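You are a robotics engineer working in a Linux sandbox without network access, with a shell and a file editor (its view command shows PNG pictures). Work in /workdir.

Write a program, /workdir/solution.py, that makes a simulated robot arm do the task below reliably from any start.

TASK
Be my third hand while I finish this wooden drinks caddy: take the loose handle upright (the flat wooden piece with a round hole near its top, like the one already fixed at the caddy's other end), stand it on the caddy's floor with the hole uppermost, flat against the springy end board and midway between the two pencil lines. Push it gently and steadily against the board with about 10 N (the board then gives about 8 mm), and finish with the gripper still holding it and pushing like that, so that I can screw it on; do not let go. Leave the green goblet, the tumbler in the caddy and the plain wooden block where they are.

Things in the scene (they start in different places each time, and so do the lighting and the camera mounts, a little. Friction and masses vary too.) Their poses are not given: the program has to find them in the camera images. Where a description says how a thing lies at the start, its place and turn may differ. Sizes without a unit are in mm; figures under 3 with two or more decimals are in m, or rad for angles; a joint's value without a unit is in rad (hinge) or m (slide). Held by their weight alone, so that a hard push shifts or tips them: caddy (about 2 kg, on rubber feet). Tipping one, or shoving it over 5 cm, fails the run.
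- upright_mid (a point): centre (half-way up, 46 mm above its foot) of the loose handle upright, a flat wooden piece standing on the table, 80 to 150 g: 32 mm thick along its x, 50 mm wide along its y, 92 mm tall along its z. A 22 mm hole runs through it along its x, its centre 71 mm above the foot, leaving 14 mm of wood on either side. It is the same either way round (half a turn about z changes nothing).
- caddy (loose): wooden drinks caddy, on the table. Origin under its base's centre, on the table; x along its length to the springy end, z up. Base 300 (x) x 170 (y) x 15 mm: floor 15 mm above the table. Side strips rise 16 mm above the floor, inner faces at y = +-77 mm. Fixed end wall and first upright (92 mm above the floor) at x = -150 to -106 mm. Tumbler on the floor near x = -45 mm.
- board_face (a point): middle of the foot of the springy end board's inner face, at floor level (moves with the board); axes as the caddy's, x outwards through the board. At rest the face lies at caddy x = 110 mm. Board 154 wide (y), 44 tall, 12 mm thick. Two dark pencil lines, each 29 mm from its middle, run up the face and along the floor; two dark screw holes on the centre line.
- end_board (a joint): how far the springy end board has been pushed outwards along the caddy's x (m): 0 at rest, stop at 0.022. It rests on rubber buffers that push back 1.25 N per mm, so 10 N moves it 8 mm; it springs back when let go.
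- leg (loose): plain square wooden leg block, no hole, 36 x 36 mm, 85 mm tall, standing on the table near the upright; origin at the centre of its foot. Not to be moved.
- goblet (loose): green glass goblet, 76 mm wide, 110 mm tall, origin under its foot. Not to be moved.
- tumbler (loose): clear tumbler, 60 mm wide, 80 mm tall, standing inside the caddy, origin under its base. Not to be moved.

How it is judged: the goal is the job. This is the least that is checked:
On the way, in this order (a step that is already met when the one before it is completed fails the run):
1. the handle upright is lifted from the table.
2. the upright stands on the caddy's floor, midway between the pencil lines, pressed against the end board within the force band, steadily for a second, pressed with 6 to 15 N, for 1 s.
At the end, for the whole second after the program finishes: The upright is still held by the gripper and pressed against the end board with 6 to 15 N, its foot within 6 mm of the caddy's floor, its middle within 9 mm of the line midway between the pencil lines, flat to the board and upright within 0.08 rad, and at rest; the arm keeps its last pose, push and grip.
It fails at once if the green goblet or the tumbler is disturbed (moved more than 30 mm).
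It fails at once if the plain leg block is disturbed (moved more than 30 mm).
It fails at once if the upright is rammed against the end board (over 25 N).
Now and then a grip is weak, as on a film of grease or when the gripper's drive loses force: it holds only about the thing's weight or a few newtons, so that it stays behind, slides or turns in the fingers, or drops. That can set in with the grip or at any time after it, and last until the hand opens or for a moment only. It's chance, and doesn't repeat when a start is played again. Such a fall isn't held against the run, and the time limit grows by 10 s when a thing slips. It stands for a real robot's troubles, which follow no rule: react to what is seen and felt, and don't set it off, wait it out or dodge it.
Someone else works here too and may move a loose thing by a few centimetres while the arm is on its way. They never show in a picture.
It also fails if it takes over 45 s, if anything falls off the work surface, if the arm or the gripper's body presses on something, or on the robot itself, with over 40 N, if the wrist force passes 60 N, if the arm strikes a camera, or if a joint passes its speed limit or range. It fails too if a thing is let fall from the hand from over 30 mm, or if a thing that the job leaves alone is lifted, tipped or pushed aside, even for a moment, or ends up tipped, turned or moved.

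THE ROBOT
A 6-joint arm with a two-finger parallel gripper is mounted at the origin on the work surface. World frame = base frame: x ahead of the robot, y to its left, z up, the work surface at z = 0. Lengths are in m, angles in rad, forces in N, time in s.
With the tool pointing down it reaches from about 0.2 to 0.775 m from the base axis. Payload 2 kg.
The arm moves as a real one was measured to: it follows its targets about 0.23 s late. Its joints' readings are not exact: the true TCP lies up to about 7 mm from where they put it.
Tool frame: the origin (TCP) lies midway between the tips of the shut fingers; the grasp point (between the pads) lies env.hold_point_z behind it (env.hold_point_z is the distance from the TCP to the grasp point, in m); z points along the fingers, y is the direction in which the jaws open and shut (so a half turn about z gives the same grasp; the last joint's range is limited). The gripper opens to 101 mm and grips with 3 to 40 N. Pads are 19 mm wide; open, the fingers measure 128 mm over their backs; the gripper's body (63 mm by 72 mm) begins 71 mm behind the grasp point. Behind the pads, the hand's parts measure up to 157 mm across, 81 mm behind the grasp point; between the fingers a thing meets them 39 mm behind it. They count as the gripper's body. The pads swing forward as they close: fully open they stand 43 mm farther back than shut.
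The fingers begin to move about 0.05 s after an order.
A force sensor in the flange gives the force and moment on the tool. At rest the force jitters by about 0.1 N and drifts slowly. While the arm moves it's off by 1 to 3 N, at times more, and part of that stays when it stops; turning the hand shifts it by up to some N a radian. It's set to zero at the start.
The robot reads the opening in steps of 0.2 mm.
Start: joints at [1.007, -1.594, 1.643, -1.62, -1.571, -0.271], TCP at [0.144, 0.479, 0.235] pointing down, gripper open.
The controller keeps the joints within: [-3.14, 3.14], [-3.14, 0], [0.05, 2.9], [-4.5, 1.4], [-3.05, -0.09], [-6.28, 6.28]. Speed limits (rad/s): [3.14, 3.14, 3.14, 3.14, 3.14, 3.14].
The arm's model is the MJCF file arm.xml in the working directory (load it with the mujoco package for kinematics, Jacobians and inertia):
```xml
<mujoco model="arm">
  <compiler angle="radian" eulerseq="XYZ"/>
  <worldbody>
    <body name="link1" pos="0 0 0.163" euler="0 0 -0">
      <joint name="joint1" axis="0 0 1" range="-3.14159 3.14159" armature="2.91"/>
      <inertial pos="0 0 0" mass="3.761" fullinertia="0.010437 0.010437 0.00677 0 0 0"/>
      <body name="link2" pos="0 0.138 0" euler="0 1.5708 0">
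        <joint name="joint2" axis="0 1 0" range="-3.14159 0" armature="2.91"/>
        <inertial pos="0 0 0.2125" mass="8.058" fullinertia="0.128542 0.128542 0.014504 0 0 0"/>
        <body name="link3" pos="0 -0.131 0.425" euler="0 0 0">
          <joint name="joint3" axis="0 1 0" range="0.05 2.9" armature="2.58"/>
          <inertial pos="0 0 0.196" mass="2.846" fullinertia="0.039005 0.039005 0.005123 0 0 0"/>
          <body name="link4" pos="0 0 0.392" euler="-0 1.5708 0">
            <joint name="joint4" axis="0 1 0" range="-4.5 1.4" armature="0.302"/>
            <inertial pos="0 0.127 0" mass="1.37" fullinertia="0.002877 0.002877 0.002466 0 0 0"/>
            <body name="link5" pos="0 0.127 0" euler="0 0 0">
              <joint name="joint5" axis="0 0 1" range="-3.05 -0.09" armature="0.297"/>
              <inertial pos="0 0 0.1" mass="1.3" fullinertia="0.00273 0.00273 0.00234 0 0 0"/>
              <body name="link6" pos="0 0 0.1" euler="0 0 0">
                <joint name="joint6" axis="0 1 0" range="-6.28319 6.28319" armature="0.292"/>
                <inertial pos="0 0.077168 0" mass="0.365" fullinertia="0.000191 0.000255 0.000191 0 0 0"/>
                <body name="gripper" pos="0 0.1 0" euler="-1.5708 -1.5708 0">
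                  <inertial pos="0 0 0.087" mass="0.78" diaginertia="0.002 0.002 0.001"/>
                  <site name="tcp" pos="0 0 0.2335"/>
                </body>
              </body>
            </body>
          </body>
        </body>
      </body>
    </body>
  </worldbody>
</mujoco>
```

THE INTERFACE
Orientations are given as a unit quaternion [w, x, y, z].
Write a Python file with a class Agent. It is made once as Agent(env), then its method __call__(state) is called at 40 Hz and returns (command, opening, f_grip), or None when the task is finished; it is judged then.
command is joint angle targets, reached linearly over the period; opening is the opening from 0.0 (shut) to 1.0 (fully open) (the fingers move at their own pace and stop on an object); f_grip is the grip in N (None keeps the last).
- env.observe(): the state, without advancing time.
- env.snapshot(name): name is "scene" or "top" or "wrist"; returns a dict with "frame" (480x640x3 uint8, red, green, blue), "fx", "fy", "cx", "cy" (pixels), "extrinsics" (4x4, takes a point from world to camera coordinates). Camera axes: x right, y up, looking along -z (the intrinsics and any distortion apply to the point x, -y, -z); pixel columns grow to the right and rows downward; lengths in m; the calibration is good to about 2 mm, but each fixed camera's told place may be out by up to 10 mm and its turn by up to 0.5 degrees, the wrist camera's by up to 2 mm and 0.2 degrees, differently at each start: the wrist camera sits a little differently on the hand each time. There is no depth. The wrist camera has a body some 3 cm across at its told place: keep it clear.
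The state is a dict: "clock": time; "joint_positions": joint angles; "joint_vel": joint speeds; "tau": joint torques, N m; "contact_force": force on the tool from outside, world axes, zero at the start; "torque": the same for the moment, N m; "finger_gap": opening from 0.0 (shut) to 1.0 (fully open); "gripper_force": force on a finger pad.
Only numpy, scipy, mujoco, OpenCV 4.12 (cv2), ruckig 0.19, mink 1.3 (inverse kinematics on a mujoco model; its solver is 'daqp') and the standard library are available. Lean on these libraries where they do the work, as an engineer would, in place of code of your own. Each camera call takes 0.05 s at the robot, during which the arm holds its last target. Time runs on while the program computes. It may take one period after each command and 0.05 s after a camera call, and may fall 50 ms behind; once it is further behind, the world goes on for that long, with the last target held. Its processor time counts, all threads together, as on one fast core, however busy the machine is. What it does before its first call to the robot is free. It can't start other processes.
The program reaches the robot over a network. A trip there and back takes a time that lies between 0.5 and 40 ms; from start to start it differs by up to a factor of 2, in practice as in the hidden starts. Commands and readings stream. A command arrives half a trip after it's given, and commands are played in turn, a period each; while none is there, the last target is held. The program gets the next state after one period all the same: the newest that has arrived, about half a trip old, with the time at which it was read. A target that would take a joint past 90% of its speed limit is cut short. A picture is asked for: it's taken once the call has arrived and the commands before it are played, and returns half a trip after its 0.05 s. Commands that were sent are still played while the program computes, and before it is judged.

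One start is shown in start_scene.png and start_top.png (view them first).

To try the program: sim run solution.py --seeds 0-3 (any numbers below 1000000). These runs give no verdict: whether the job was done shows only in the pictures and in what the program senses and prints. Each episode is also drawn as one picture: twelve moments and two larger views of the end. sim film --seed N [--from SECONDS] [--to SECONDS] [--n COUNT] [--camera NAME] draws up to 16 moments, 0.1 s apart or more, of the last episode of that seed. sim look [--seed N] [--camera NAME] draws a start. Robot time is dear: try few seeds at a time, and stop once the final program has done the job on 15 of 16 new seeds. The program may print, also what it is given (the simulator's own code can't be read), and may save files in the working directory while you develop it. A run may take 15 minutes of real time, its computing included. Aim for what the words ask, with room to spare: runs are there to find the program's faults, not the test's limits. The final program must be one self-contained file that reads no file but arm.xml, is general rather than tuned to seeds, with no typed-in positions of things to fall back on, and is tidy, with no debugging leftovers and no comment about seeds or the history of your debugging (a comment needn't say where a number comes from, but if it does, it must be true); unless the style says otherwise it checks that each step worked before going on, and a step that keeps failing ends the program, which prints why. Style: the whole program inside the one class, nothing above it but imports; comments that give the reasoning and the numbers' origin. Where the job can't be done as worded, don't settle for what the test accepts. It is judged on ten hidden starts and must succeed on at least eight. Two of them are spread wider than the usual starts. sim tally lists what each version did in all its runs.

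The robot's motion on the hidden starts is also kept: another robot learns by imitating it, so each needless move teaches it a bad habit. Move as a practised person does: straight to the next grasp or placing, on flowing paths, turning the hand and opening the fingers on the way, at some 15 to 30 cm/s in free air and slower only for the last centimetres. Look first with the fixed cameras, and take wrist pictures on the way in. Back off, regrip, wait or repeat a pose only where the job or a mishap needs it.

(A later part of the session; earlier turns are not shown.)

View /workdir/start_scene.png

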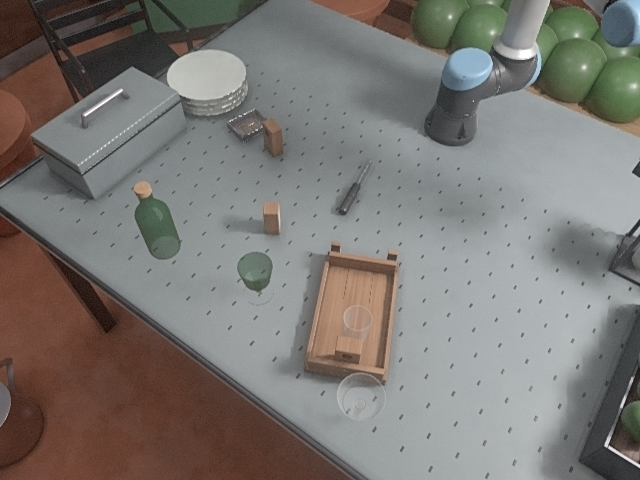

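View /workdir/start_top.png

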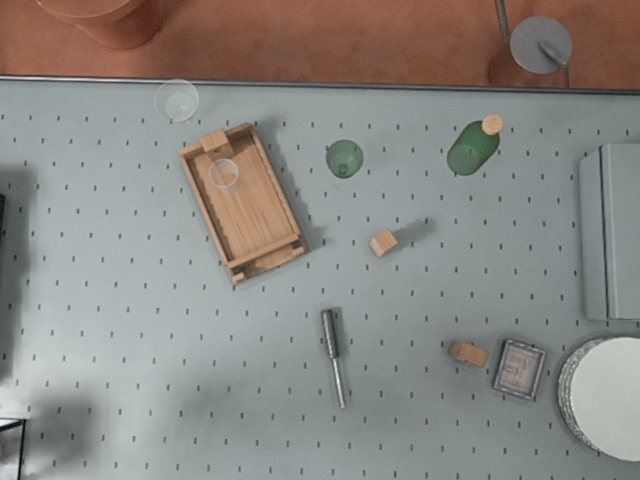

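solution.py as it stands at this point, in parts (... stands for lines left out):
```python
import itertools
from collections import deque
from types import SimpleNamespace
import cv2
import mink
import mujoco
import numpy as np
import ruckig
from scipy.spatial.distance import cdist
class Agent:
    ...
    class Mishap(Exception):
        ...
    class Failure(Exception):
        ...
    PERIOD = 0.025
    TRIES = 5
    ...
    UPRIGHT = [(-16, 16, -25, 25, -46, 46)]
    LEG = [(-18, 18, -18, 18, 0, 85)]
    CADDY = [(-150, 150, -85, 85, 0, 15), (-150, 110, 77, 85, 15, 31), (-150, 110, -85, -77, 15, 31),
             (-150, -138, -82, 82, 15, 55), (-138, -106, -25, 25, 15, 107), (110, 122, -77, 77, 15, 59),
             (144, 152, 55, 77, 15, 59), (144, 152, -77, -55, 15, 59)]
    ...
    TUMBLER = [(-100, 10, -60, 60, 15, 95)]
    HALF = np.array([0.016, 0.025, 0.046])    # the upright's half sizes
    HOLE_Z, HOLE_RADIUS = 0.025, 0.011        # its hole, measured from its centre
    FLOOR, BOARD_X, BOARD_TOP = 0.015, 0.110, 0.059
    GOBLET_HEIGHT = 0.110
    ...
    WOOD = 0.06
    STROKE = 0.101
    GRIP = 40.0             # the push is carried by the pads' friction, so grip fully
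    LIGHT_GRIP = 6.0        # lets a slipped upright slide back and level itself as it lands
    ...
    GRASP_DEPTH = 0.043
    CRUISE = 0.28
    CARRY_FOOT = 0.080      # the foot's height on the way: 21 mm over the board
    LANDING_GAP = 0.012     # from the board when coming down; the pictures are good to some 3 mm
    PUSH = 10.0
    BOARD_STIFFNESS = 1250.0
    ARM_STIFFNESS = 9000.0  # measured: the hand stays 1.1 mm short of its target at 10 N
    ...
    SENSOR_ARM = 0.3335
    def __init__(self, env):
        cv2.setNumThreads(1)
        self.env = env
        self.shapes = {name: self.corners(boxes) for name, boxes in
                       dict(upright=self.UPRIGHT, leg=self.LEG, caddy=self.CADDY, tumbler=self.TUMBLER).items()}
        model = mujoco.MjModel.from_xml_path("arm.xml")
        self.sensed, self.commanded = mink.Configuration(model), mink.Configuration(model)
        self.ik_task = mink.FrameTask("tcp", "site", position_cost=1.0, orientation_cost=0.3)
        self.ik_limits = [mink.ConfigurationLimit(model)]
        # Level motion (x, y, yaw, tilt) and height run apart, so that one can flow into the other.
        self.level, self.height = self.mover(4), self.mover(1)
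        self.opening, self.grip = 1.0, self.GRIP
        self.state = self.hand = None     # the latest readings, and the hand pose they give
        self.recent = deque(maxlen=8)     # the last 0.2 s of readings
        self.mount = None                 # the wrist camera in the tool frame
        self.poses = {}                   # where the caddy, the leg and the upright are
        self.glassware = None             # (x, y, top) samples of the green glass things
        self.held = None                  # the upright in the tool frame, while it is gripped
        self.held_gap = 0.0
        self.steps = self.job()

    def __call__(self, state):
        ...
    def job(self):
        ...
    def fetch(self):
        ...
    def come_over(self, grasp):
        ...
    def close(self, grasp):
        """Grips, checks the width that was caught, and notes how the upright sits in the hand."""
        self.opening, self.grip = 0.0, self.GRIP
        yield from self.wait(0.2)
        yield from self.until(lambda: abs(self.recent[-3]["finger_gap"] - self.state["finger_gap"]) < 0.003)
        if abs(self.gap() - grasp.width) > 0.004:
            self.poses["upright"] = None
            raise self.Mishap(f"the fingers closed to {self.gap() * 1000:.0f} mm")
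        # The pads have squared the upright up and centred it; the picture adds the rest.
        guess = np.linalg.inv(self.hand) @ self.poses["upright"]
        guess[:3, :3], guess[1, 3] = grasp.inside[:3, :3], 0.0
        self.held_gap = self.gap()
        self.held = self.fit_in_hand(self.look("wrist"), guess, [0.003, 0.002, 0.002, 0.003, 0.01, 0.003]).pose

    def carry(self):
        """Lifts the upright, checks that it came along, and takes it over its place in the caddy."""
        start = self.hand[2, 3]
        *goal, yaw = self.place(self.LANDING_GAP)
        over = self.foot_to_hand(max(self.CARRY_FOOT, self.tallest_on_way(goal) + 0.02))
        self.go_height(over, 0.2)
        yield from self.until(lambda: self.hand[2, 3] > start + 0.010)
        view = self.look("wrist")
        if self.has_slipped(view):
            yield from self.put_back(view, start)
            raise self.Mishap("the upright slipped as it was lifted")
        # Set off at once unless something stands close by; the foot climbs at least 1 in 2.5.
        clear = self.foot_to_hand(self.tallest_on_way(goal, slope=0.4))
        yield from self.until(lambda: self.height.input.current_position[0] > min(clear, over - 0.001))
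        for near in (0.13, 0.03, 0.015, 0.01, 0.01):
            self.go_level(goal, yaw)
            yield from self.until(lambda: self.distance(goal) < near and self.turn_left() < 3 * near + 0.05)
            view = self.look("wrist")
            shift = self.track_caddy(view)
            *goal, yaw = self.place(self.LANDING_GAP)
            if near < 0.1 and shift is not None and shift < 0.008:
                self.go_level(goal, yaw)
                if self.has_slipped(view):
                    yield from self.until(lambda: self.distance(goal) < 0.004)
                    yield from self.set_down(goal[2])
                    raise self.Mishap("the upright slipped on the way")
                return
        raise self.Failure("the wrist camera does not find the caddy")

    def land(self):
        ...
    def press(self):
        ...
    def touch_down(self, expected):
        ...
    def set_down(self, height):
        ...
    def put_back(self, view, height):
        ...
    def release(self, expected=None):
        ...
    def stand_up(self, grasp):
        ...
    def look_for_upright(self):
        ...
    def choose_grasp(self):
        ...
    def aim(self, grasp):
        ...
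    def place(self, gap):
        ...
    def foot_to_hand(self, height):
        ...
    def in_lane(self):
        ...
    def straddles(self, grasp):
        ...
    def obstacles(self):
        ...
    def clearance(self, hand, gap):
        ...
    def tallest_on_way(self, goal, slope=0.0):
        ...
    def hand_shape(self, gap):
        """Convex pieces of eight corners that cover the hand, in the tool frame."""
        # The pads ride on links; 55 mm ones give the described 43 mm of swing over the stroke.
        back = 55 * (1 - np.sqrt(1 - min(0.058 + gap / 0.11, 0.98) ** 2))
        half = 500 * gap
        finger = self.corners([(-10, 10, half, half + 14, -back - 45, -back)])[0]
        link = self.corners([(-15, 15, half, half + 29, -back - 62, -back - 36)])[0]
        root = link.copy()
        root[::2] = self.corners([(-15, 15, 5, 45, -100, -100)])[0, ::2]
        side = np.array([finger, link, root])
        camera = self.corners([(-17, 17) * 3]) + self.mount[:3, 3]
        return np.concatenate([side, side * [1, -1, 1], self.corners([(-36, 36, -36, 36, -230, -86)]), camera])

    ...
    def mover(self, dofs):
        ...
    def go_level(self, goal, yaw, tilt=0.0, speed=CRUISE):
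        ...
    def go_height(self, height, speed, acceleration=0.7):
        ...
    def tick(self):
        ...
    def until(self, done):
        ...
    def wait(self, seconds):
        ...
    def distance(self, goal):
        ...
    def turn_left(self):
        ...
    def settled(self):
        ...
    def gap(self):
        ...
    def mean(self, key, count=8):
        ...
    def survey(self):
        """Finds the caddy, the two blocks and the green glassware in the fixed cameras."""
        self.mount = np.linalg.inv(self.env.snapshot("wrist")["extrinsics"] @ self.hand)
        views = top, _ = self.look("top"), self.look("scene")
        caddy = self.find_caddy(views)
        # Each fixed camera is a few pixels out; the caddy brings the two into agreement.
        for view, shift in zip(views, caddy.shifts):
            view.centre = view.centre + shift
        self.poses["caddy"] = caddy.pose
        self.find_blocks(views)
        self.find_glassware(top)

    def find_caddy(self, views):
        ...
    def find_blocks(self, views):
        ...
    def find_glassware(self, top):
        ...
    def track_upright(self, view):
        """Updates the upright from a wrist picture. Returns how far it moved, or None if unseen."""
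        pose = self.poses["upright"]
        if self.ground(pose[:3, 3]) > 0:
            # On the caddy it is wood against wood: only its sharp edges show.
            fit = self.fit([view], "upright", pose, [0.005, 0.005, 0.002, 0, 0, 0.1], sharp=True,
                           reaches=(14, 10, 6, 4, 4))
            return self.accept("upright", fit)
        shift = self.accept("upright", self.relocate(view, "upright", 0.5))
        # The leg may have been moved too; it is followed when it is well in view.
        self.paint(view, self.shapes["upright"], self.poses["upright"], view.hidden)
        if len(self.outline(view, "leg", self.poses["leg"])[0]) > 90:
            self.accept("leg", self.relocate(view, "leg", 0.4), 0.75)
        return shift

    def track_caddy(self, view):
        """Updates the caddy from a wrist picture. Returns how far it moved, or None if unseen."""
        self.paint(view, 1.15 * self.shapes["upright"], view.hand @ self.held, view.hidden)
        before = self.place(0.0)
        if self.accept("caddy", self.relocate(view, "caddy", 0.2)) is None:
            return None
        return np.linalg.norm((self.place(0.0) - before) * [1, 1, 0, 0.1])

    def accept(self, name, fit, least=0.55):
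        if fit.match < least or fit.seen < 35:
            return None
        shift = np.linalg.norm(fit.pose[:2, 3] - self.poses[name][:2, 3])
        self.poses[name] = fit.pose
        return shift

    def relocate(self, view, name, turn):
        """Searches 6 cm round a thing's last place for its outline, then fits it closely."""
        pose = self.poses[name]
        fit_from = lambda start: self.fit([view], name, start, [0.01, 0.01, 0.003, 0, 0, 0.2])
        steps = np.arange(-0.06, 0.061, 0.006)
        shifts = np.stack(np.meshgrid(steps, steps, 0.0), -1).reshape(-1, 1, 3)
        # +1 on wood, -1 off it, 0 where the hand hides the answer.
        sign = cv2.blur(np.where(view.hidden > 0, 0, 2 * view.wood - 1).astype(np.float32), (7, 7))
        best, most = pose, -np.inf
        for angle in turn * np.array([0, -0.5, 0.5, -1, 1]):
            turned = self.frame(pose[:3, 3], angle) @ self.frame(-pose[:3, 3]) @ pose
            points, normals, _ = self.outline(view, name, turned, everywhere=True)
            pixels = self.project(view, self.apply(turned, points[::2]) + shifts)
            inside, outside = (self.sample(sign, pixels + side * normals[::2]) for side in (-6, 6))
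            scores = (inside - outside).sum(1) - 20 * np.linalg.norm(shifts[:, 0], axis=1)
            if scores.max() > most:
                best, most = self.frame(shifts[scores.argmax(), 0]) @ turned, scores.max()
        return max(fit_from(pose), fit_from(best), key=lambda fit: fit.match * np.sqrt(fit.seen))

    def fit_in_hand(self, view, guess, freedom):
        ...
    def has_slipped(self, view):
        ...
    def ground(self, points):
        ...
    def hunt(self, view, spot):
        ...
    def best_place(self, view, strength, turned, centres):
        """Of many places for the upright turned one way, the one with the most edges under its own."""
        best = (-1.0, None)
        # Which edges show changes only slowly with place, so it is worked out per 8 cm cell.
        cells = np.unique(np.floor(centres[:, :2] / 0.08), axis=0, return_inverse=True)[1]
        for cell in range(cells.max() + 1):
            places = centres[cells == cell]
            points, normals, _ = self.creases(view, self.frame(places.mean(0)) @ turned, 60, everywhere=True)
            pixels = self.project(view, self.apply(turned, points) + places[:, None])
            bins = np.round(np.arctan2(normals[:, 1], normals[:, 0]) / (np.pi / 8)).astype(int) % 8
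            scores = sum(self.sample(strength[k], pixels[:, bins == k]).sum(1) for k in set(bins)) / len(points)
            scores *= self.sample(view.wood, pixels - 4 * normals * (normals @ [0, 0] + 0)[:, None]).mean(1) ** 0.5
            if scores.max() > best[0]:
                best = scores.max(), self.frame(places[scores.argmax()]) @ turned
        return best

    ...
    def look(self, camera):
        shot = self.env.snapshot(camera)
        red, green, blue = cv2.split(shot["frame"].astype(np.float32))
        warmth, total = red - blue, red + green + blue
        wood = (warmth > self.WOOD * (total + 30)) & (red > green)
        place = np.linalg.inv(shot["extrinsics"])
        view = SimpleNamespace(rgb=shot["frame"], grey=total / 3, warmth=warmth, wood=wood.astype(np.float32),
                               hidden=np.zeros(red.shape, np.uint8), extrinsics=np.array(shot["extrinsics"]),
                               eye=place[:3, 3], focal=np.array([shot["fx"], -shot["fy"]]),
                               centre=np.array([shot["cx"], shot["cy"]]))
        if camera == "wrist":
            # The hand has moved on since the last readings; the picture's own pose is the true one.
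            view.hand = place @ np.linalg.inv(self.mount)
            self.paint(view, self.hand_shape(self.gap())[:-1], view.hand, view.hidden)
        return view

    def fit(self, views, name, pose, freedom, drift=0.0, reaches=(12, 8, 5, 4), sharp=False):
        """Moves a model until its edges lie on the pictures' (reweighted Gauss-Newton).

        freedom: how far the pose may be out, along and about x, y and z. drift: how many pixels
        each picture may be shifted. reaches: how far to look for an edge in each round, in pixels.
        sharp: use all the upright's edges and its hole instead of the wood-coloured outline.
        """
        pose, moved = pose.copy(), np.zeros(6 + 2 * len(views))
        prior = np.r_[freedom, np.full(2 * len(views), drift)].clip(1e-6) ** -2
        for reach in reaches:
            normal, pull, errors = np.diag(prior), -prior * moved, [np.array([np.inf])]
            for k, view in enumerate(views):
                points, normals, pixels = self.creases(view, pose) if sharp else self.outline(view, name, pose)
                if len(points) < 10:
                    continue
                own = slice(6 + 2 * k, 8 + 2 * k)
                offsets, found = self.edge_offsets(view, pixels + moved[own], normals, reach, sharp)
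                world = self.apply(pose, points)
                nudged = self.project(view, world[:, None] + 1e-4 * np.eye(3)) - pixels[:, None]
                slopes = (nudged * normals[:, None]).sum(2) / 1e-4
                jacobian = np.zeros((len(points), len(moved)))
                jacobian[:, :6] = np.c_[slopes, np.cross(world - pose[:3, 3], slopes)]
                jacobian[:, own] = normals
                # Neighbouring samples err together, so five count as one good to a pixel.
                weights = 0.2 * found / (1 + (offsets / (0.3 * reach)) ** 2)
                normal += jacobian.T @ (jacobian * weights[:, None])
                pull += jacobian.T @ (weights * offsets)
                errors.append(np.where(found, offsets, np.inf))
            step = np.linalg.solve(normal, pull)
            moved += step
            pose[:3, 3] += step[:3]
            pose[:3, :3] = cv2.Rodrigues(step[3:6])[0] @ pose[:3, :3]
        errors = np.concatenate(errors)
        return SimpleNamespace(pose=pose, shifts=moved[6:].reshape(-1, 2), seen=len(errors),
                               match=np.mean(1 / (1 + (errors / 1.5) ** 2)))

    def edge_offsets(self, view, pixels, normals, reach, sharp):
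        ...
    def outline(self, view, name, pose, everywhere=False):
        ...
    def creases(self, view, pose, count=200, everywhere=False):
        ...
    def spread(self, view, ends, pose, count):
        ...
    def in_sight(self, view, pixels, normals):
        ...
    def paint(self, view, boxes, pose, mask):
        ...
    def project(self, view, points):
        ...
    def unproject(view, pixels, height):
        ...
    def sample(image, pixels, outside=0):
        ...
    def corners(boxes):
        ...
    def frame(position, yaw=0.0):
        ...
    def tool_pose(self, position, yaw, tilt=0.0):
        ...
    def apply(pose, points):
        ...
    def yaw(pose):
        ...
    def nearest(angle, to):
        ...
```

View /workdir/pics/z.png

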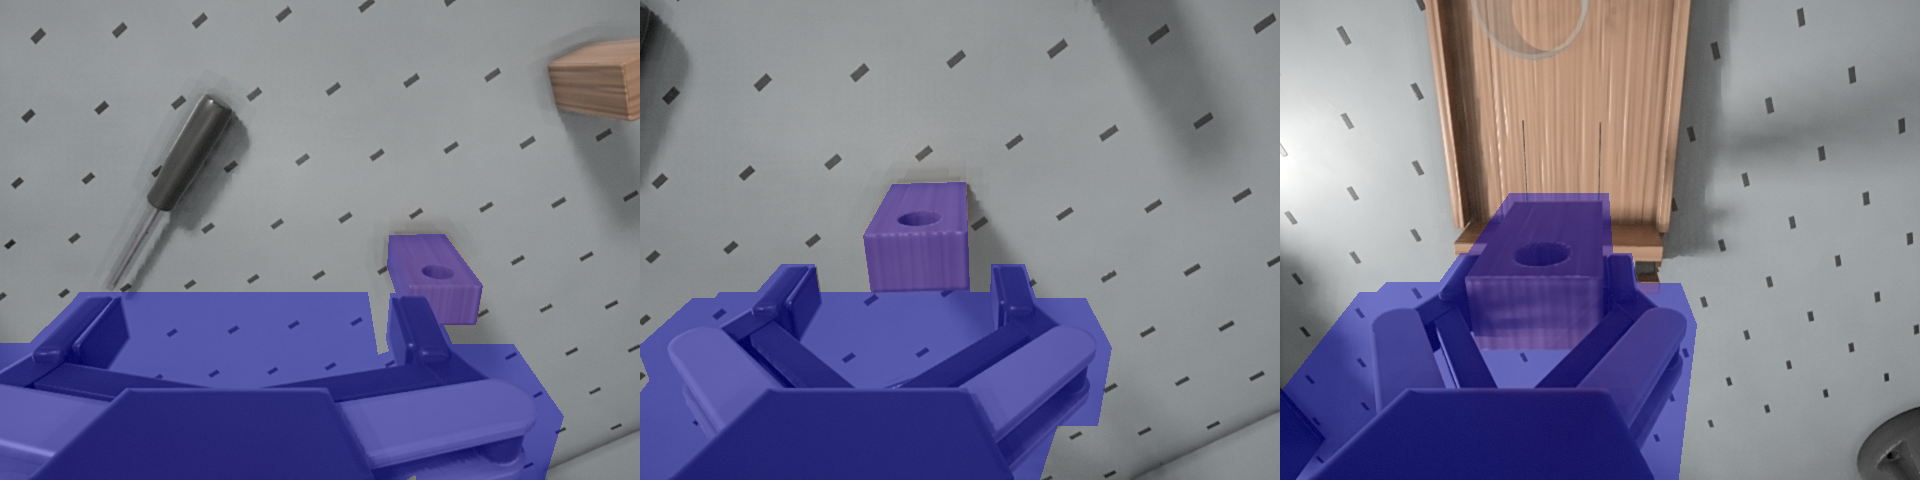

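```bash
cd /workdir; python - <<'E'
s=open('solution.py').read()
def rep(a,b):
    global s
    assert s.count(a)==1,a
    s=s.replace(a,b)
rep('''        link = self.corners([(-15, 15, half, half + 29, -back - 62, -back - 36)])[0]
        root = link.copy()
        root[::2] = self.corners([(-15, 15, 5, 45, -100, -100)])[0, ::2]
        side = np.array([finger, link, root])
        camera = self.corners([(-17, 17) * 3]) + self.mount[:3, 3]
        return np.concatenate([side, side * [1, -1, 1], self.corners([(-36, 36, -36, 36, -230, -86)]), camera])
''','''        knuckle = self.corners([(-13, 13, half + 5, half + 29, -back - 65, -back - 43)])[0]
        link = self.corners([(-13, 13, half, half + 29, -back - 50, -back - 50)])[0]
        link[::2] = self.corners([(-13, 13, 0, 45, -110, -110)])[0, ::2]
        side = np.array([finger, knuckle, link])
        palm, body = self.corners([(-18, 18, -32, 32, -150, -97), (-36, 36, -36, 36, -230, -86)])
        camera = self.corners([(-17, 17) * 3])[0] + self.mount[:3, 3]
        return np.array([*side, *side * [1, -1, 1], palm, body, camera])
''')
rep('''        """Convex pieces of eight corners that cover the hand, in the tool frame."""''','''        """Convex pieces of eight corners that cover the hand, in the tool frame.

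        All but the last two were matched to what the wrist camera sees of the hand.
        """''')
rep("self.hand_shape(self.gap())[:-1]","self.hand_shape(self.gap())[:-2]")
rep('''        """Searches 6 cm round a thing's last place for its outline, then fits it closely."""
        pose = self.poses[name]
        fit_from = lambda start: self.fit([view], name, start, [0.01, 0.01, 0.003, 0, 0, 0.2])
''','''        """Fits a thing at its last place or, if it does not match there, searches 6 cm round it."""
        pose = self.poses[name]
        fit_from = lambda start: self.fit([view], name, start, [0.01, 0.01, 0.003, 0, 0, 0.2])
        unmoved = fit_from(pose)
        if unmoved.match > 0.83 and unmoved.seen > 50:
            return unmoved
''')
rep("return max(fit_from(pose), fit_from(best), key=lambda fit: fit.match * np.sqrt(fit.seen))",
"""moved = fit_from(best)
        return moved if moved.match > unmoved.match + 0.05 and moved.seen > 50 else unmoved""")
rep("reaches=(12, 8, 5, 4), sharp","reaches=(18, 10, 5, 4), sharp")
rep("self.sample(view.wood, pixels - 4 * normals * (normals @ [0, 0] + 0)[:, None]).mean(1) ** 0.5","self.sample(view.wood, 0.7 * pixels + 0.3 * pixels.mean(1, keepdims=True)).mean(1)")
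rep("1.15 * self.shapes","1.1 * self.shapes")
open('solution.py','w').write(s)
E
cat >> t4.py <<'E'
rng=np.random.default_rng(0)
for name,idx,ref in (('caddy',(20,21,22,24,25),a.frame([.5184,.2352,0.002],2.763)),('upright',(3,4,5,11),a.frame([.4753,-.288,.046],.944))):
  for i in idx:
    errs=[]
    for k in range(30):
        an=rng.uniform(0,6.28);P=ref.copy();P=a.frame(P[:3,3]+np.r_[np.cos(an),np.sin(an),0]*rng.uniform(.01,.05),a.yaw(P)+rng.uniform(-.15,.15)*(1 if name=='caddy' else 3))
        a.poses[name]=P;v=load(i);s=a.track_caddy(v) if name=='caddy' else a.track_upright(v)
        errs.append(-1 if s is None else np.linalg.norm(a.poses[name][:2,3]-ref[:2,3])*1000)
    print(name,i,np.sort(errs).round(0))
E
python t4.py | tail -38
```

View /workdir/pics/z.png

```text
3 0.010653270507940949 [ 477.051 -290.735   46.223] 0.008766889572143555
4 0.0008645705794180474 [ 476.383 -290.186   45.22 ] 0.011831045150756836
5 0.0020068789623739207 [ 475.482 -288.392   45.894] 0.009778499603271484
7 0.00046945188046814453 [ 475.13  -288.082   45.723] 0.008316278457641602
11 0.0002869126794258506 [ 475.294 -287.847   46.194] 0.008554935455322266
13 0.0003753888609394139 [ 475.646 -287.717   46.939] 0.009622573852539062
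[[ 1.    -0.     0.     0.001]
 [-0.    -1.    -0.     0.   ]
 [ 0.     0.    -1.     0.003]
 [ 0.     0.     0.     1.   ]] namespace(pose=array([[ 1.   , -0.   , -0.002,  0.001],
       [-0.   , -1.   , -0.001,  0.   ],
       [-0.002,  0.001, -1.   ,  0.002],
       [ 0.   ,  0.   ,  0.   ,  1.   ]]), shifts=array([[0., 0.]]), seen=201, match=np.float64(0.8022491027876038))
15 0.81 [-0.023  0.     0.06 ] [-0.     0.001 -0.   ] None [515.49  237.972  -0.   ] 2.763 0.009
16 0.82 [-0.048 -0.     0.158] [-0.     0.002 -0.   ] None [515.49  237.972  -0.   ] 2.763 0.009
17 0.78 [-0.474 -0.     0.051] [-0.   -0.01 -0.  ] None [515.49  237.972  -0.   ] 2.763 0.009
18 0.79 [-0.463 -0.     0.073] [-0.    -0.012 -0.   ] None [515.49  237.972  -0.   ] 2.763 0.009
19 0.78 [-0.106 -0.    -0.384] [-0.    -0.014 -0.   ] None [515.49  237.972  -0.   ] 2.763 0.008
20 0.74 [ 0.1    0.    -0.471] [-0.    -0.016 -0.   ] 0.004669078079641748 [518.317 234.306  -0.295] 2.763 0.109
21 0.76 [ 0.163  0.    -0.463] [ 0.    -0.018 -0.   ] 0.0010065952710420932 [518.164 235.31    1.279] 2.763 0.017
22 0.77 [ 0.216  0.    -0.413] [ 0.    -0.019 -0.   ] 0.00035270673458469076 [518.49  235.195   3.314] 2.763 0.016
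23 0.78 [ 0.154  0.    -0.348] [-0.    -0.018  0.   ] 0.001783976650712061 [520.185 234.635   3.496] 2.764 0.017
24 0.78 [ 0.136  0.    -0.261] [ 0.    -0.019 -0.   ] 0.0014653153394648666 [518.814 235.152   3.45 ] 2.764 0.016
25 0.78 [ 0.094  0.    -0.256] [-0.    -0.018  0.   ] 0.0010097403774664254 [517.924 235.6     3.441] 2.763 0.016
26 0.73 [ 0.235  0.    -0.141] [-0.    -0.013  0.   ] 0.0005618408118025757 [518.488 235.532   3.527] 2.763 0.015
27 0.73 [ 0.279  0.    -0.184] [-0.    -0.013  0.   ] 0.000613363251074221 [517.922 235.759   3.496] 2.763 0.016
28 0.66 [ 0.473  0.    -0.087] [-0.    -0.002  0.   ] 0.0002814262190836308 [518.167 235.658   3.473] 2.762 0.015
29 0.71 [ 0.378  0.    -0.289] [ 0.    -0.011  0.   ] 0.002560809964318757 [515.826 236.697   3.46 ] 2.763 0.015
30 0.71 [ 0.472  0.    -0.294] [ 0.    -0.009  0.   ] 0.005556823868593658 [510.673 238.776   3.44 ] 2.763 0.015
caddy 20 [-1. -1. -1. -1. -1. -1. -1. -1. -1.  1.  2.  3.  3.  4.  4.  4. 29. 30. 35. 39. 40. 40. 42. 44. 48. 64. 71. 72. 73. 80.]
caddy 21 [0. 0. 0. 0. 0. 0. 0. 0. 0. 0. 0. 0. 0. 0. 0. 0. 0. 0. 0. 0. 0. 0. 0. 0. 0. 0. 0. 0. 0. 1.]
caddy 22 [ 0.  0.  0.  0.  0.  0.  1.  1. 22. 25. 25. 25. 25. 25. 27. 29. 30. 31. 31. 40. 41. 44. 45. 45. 46. 60. 72. 73. 76. 96.]
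caddy 24 [  0.   0.   0.   0.   0.   0.   0.   0.   0.   1.   1.   1.  25.  25.  26.  26.  26.  26.  30.  30.  30.  33.  35.  43.  44.  48.  54.  70.  72. 104.]
caddy 25 [  0.   0.   0.   1.   1.   1.   1.   1.   1.   1.   1.   8.  12.  20.  25.  34.  34.  36.  40.  43.  43.  45.  45.  47.  48.  50.  53.  77.  84. 109.]
upright 3 [3. 3. 3. 3. 3. 3. 3. 3. 3. 3. 3. 3. 3. 3. 3. 3. 3. 3. 3. 3. 3. 3. 3. 3. 3. 3. 4. 4. 4. 4.]
upright 4 [2. 2. 2. 2. 2. 2. 2. 2. 2. 2. 2. 2. 2. 2. 2. 2. 2. 2. 2. 2. 2. 2. 2. 3. 3. 3. 3. 3. 3. 3.]
upright 5 [0. 0. 0. 0. 0. 0. 0. 0. 0. 0. 0. 0. 0. 0. 0. 0. 0. 0. 0. 0. 0. 0. 0. 0. 0. 0. 0. 0. 0. 0.]
upright 11 [0. 0. 0. 0. 0. 0. 0. 0. 0. 0. 0. 0. 0. 0. 0. 0. 0. 0. 0. 0. 0. 0. 0. 0. 0. 0. 0. 0. 0. 0.]
```

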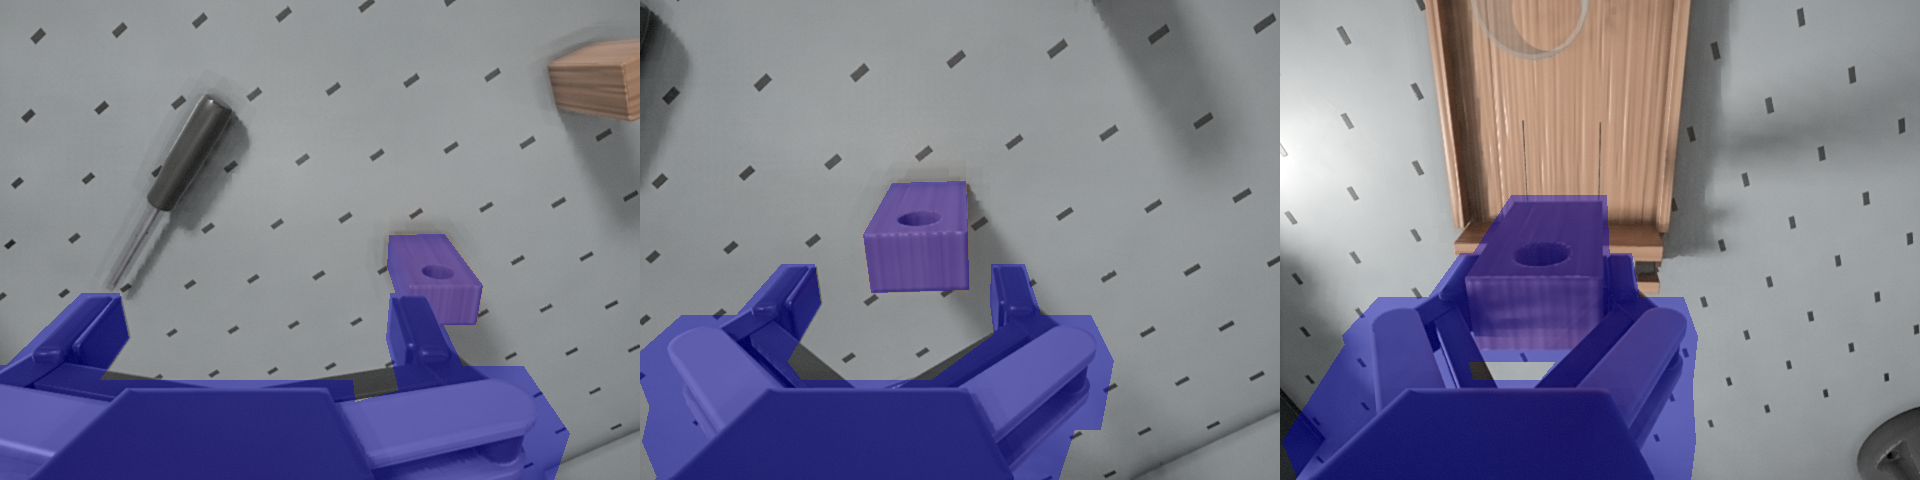

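```bash
cd /workdir; cat > ed.py <<'E'
s=open('solution.py').read()
def rep(a,b):
    global s
    assert s.count(a)==1,(s.count(a),a)
    s=s.replace(a,b)
def save(): open('solution.py','w').write(s)
E
python - <<'E'
from ed import *
rep('''        """Updates the caddy from a wrist picture. Returns how far it moved, or None if unseen."""
        self.paint(view, 1.1 * self.shapes["upright"], view.hand @ self.held, view.hidden)
        before = self.place(0.0)
        if self.accept("caddy", self.relocate(view, "caddy", 0.2)) is None:
            return None
        return np.linalg.norm((self.place(0.0) - before) * [1, 1, 0, 0.1])
''','''        """Refines the caddy from a wrist picture. Returns how far it moved, or None if unseen."""
        self.paint(view, 1.1 * self.shapes["upright"], view.hand @ self.held, view.hidden)
        return self.accept("caddy", self.fit([view], "caddy", self.poses["caddy"], [0.01, 0.01, 0.003, 0, 0, 0.05],
                                             reaches=(26, 16, 8, 5, 4)), 0.7)

    def watch_caddy(self):
        """Says whether someone has moved the caddy, and follows it if so.

        This takes the scene camera: from above the board the wrist camera sees little but the two
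        side strips, and would miss a shift along them.
        """
        view = self.look("scene")
        view.centre = self.scene_centre
        fit = self.relocate(view, "caddy", self.caddy_in_scene, 0.2, rise=0.0)
        board = [self.BOARD_X, 0, 0]
        shift = np.linalg.norm(self.apply(fit.pose, board) - self.apply(self.caddy_in_scene, board))
        moved = fit.match > 0.6 and shift > 0.005
        if moved:
            self.poses["caddy"] = self.caddy_in_scene = fit.pose
        return moved
''')
rep('''    def relocate(self, view, name, turn):''','''    def relocate(self, view, name, pose, turn, rise=0.003):''')
rep('''        pose = self.poses[name]
        fit_from = lambda start: self.fit([view], name, start, [0.01, 0.01, 0.003, 0, 0, 0.2])
''','''        fit_from = lambda start: self.fit([view], name, start, [0.01, 0.01, rise, 0, 0, 0.2])
''')
rep('unmoved.match > 0.83 and','unmoved.match > 0.75 and')
rep('self.relocate(view, "upright", 0.5)','self.relocate(view, "upright", pose, 0.5)')
rep('self.relocate(view, "leg", 0.4)','self.relocate(view, "leg", self.poses["leg"], 0.4)')
rep('''        self.poses["caddy"] = caddy.pose
''','''        self.poses["caddy"] = self.caddy_in_scene = caddy.pose
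        self.scene_centre = scene.centre
''')
rep('views = top, _ =','views = top, scene =')
rep('''        self.glassware = None ''','''        self.caddy_in_scene = None        # the caddy as the scene camera last saw it
        self.scene_centre = None          # that camera's corrected picture centre
        self.glassware = None ''')
rep('''        self.opening, self.grip = 0.0, self.GRIP
        yield from self.wait(0.2)
''','''        self.opening, self.grip = 0.0, self.GRIP
        yield from self.tick()
        self.watch_caddy()
        yield from self.wait(0.1)
''')
rep('''        for near in (0.13, 0.03, 0.015, 0.01, 0.01):''','''        for near in (0.11, 0.04, 0.015, 0.01, 0.01):''')
rep('''            view = self.look("wrist")
            shift = self.track_caddy(view)
            *goal, yaw = self.place(self.LANDING_GAP)
            if near < 0.1 and shift is not None and shift < 0.008:
''','''            last = near < 0.1 and not self.watch_caddy()
            view = self.look("wrist")
            shift = self.track_caddy(view)
            *goal, yaw = self.place(self.LANDING_GAP)
            if last and shift is not None and shift < 0.008:
''')
save()
E
cat > dbg_tail.py <<'E'

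import pickle as _p, os as _o, time as _t
_Base=Agent
class Agent(_Base):
    def __init__(s,env):
        s._id='%d'%(int(_t.time()*1e3)%10**7*100+_o.getpid()%100); s._f=open(f'/workdir/data/run_{s._id}.pkl','wb'); print('id',s._id)
        s._ph=''
        class E:
            def snapshot(_,n):
                p=env.snapshot(n); s._w(('pic',n,s._ph,s.state,p,dict(s.poses),s.held)); return p
        _Base.__init__(s,E())
    def _w(s,x): _p.dump(x,s._f); s._f.flush()
    def __call__(s,st):
        r=_Base.__call__(s,st)
        g=s.steps;n=[]
        while g is not None and hasattr(g,'gi_code'):
            n.append(g.gi_code.co_name);g=g.gi_yieldfrom
        ph='/'.join(x for x in n[1:] if x not in('until','tick','wait'))
        if ph!=s._ph: s._line=getattr(s,'_line','')+f" {ph.split('/')[-1]}@{st['clock']:.1f}"
        s._ph=ph
        s._w(('st',ph,st,s.hand,list(s.level.input.current_position)+list(s.height.input.current_position),s.opening,s.grip))
        if r is None:
            print(s._line)
            for c in('wrist','scene','top'): s.env.snapshot(c)
        return r
    def accept(s,name,fit,least=.55):
        r=_Base.accept(s,name,fit,least)
        s._line+=f" [{name[0]} m{fit.match:.2f} n{fit.seen} d{-1 if r is None else r*1000:.0f} z{fit.pose[2,3]*1000:.1f}]";return r
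    def watch_caddy(s):
        r=_Base.watch_caddy(s)
        if r: s._line+=' CADDYMOVED'
        return r
    def fit_in_hand(s,v,g,f):
        r=_Base.fit_in_hand(s,v,g,f);d=(r.pose-g)[:3,3]*1000
        s._line+=f" <h m{r.match:.2f} {d[0]:.1f},{d[1]:.1f},{d[2]:.1f} r{cv2.Rodrigues(r.pose[:3,:3]@g[:3,:3].T)[0][1,0]:.3f}>";return r
    def choose_grasp(s):
        g=_Base.choose_grasp(s);s._line=getattr(s,'_line','')+f" (room {g.room*1000:.0f} gap {g.gap*1000:.0f} yaw {g.yaw:.2f} tilt {g.tilt:.2f} {g.final})";return g
    def touch_down(s,e):
        r=yield from _Base.touch_down(s,e);s._line+=f" TOUCH{(s.hand[2,3]-e)*1000:+.1f}";return r
E
cat > run.sh <<'E'
cat solution.py dbg_tail.py $2 > dbg.py; sim run dbg.py --seeds $1
E
sh run.sh 0-3
```

```text
seed 0: ran (14.78 s, 0.07 s of it while the program computed)
  peaks (forces smoothed over 0.04 s; joint_speed as a share of its limit): {'wrist_N': 15.9, 'joint_speed': 0.4}
  printed:
    id 227694855
    Holding the upright against the board with 9.6 N; the board gave 8.2 mm.
     (room 12 gap 66 yaw 0.66 tilt -0.00 True) come_over@0.0 [u m0.96 n151 d12 z48.6] [l m0.93 n133 d12 z-1.9] [u m0.94 n151 d1 z49.3] [l m0.97 n138 d3 z-3.0] fetch@3.7 [u m0.92 n151 d0 z49.6] [l m0.97 n115 d1 z-1.2] close@4.8 <h m0.85 0.6,1.1,-0.9 r-0.002> carry@5.1 <h m0.82 -0.1,0.0,-0.1 r-0.006> [c m0.86 n125 d9 z6.4] [c m0.92 n100 d2 z5.8] <h m0.83 -0.2,-0.0,0.1 r-0.000> land@8.0 [c m0.92 n81 d1 z5.6] <h m0.85 -0.2,-0.0,0.0 r-0.002> touch_down@8.9 TOUCH-0.7 press@9.9 <h m0.81 0.1,0.0,0.3 r0.009> @13.1
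seed 1: ran (15.12 s, 0.06 s of it while the program computed)
  peaks (forces smoothed over 0.04 s; joint_speed as a share of its limit): {'wrist_N': 12.92, 'joint_speed': 0.46}
  printed:
    id 227696058
    Holding the upright against the board with 9.7 N; the board gave 8.4 mm.
     (room 50 gap 72 yaw 2.23 tilt -0.00 True) come_over@0.0 [u m0.88 n119 d21 z47.0] [l m0.88 n151 d18 z-2.1] (room 50 gap 72 yaw 2.17 tilt -0.00 True) [u m0.93 n151 d2 z47.0] [l m0.51 n97 d-1 z-3.4] fetch@4.1 [u m0.85 n151 d1 z48.6] close@5.2 <h m0.85 0.5,-0.9,-1.8 r-0.011> carry@5.5 <h m0.84 -0.0,0.0,-0.3 r-0.006> [c m0.76 n113 d13 z4.5] [c m0.92 n98 d1 z5.1] <h m0.82 0.0,0.0,-0.1 r0.006> land@8.4 [c m0.95 n82 d1 z4.9] <h m0.79 0.1,0.0,-0.1 r0.004> touch_down@9.3 TOUCH-0.3 press@10.3 <h m0.73 0.5,0.0,0.1 r0.011> @13.5
seed 2: ran (17.65 s, 0.12 s of it while the program computed)
  peaks (forces smoothed over 0.04 s; joint_speed as a share of its limit): {'wrist_N': 10.17, 'joint_speed': 0.23}; upsets: ['upright was moved 19 mm at 3.6 s']
  printed:
    id 227709156
    11.8 s: the floor was not felt where it was seen; taking it up again.
    Holding the upright against the board with 9.7 N; the board gave 8.3 mm.
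     (room 50 gap 72 yaw -0.72 tilt 0.00 True) come_over@0.0 [u m0.93 n78 d29 z49.3] (room 50 gap 72 yaw -0.74 tilt 0.00 True) [u m0.96 n151 d2 z50.3] fetch@4.1 [u m0.97 n151 d1 z50.2] close@5.2 <h m0.80 0.0,0.9,0.1 r0.008> carry@5.5 <h m0.81 0.1,-0.0,-0.3 r0.003> [c m0.96 n114 d5 z4.2] [c m0.94 n98 d8 z5.1] [c m0.92 n106 d1 z5.2] <h m0.82 0.3,-0.0,-0.8 r-0.007> land@8.3 [c m0.92 n83 d2 z4.3] <h m0.80 0.2,-0.0,-0.7 r-0.002> touch_down@9.2 TOUCH-7.0 release@11.3 [u m0.67 n171 d1 z65.2] (room 21 gap 72 yaw -0.38 tilt 0.00 True) fetch@11.8 close@12.4 <h m0.73 -0.1,1.0,-0.0 r-0.002> press@12.7 <h m0.77 0.2,-0.0,-0.0 r0.005> @16.0
seed 3: ran (20.26 s, 0.07 s of it while the program computed)
  peaks (forces smoothed over 0.04 s; joint_speed as a share of its limit): {'wrist_N': 10.23, 'joint_speed': 0.4}; upsets: ['upright was moved 25 mm at 2.9 s']
  printed:
    id 227683259
    13.9 s: the grip did not carry the push; taking it up again.
    Holding the upright against the board with 9.7 N; the board gave 9.4 mm.
     (room 50 gap 72 yaw 0.90 tilt -0.00 True) come_over@0.0 [u m0.90 n129 d14 z45.8] [l m0.98 n93 d9 z0.2] [u m0.92 n151 d2 z48.2] [l m0.64 n141 d-1 z-2.8] fetch@3.7 [u m0.92 n151 d1 z48.2] close@5.0 <h m0.76 0.7,0.6,-2.2 r-0.007> carry@5.3 <h m0.76 0.5,0.0,-0.6 r0.007> [c m0.88 n125 d12 z4.0] [c m0.89 n99 d0 z5.4] <h m0.73 0.7,0.0,-1.0 r-0.005> land@7.3 [c m0.95 n83 d2 z5.3] <h m0.68 0.7,0.0,-1.1 r-0.005> touch_down@8.3 TOUCH-1.0 press@9.3 <h m0.67 2.3,0.0,-1.1 r0.044> release@13.4 [u m0.75 n180 d5 z65.6] (room 21 gap 72 yaw 0.07 tilt -0.00 True) fetch@13.9 close@14.4 <h m0.77 0.5,0.7,-0.9 r-0.001> press@14.7 <h m0.77 0.2,0.0,-0.0 r0.005> @18.6
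seed 0 drawn, picture: /workdir/pics/film_21_0.png
seed 1 drawn, picture: /workdir/pics/film_21_1.png
seed 2 drawn, picture: /workdir/pics/film_21_2.png
seed 3 drawn, picture: /workdir/pics/film_21_3.png
4 run
```

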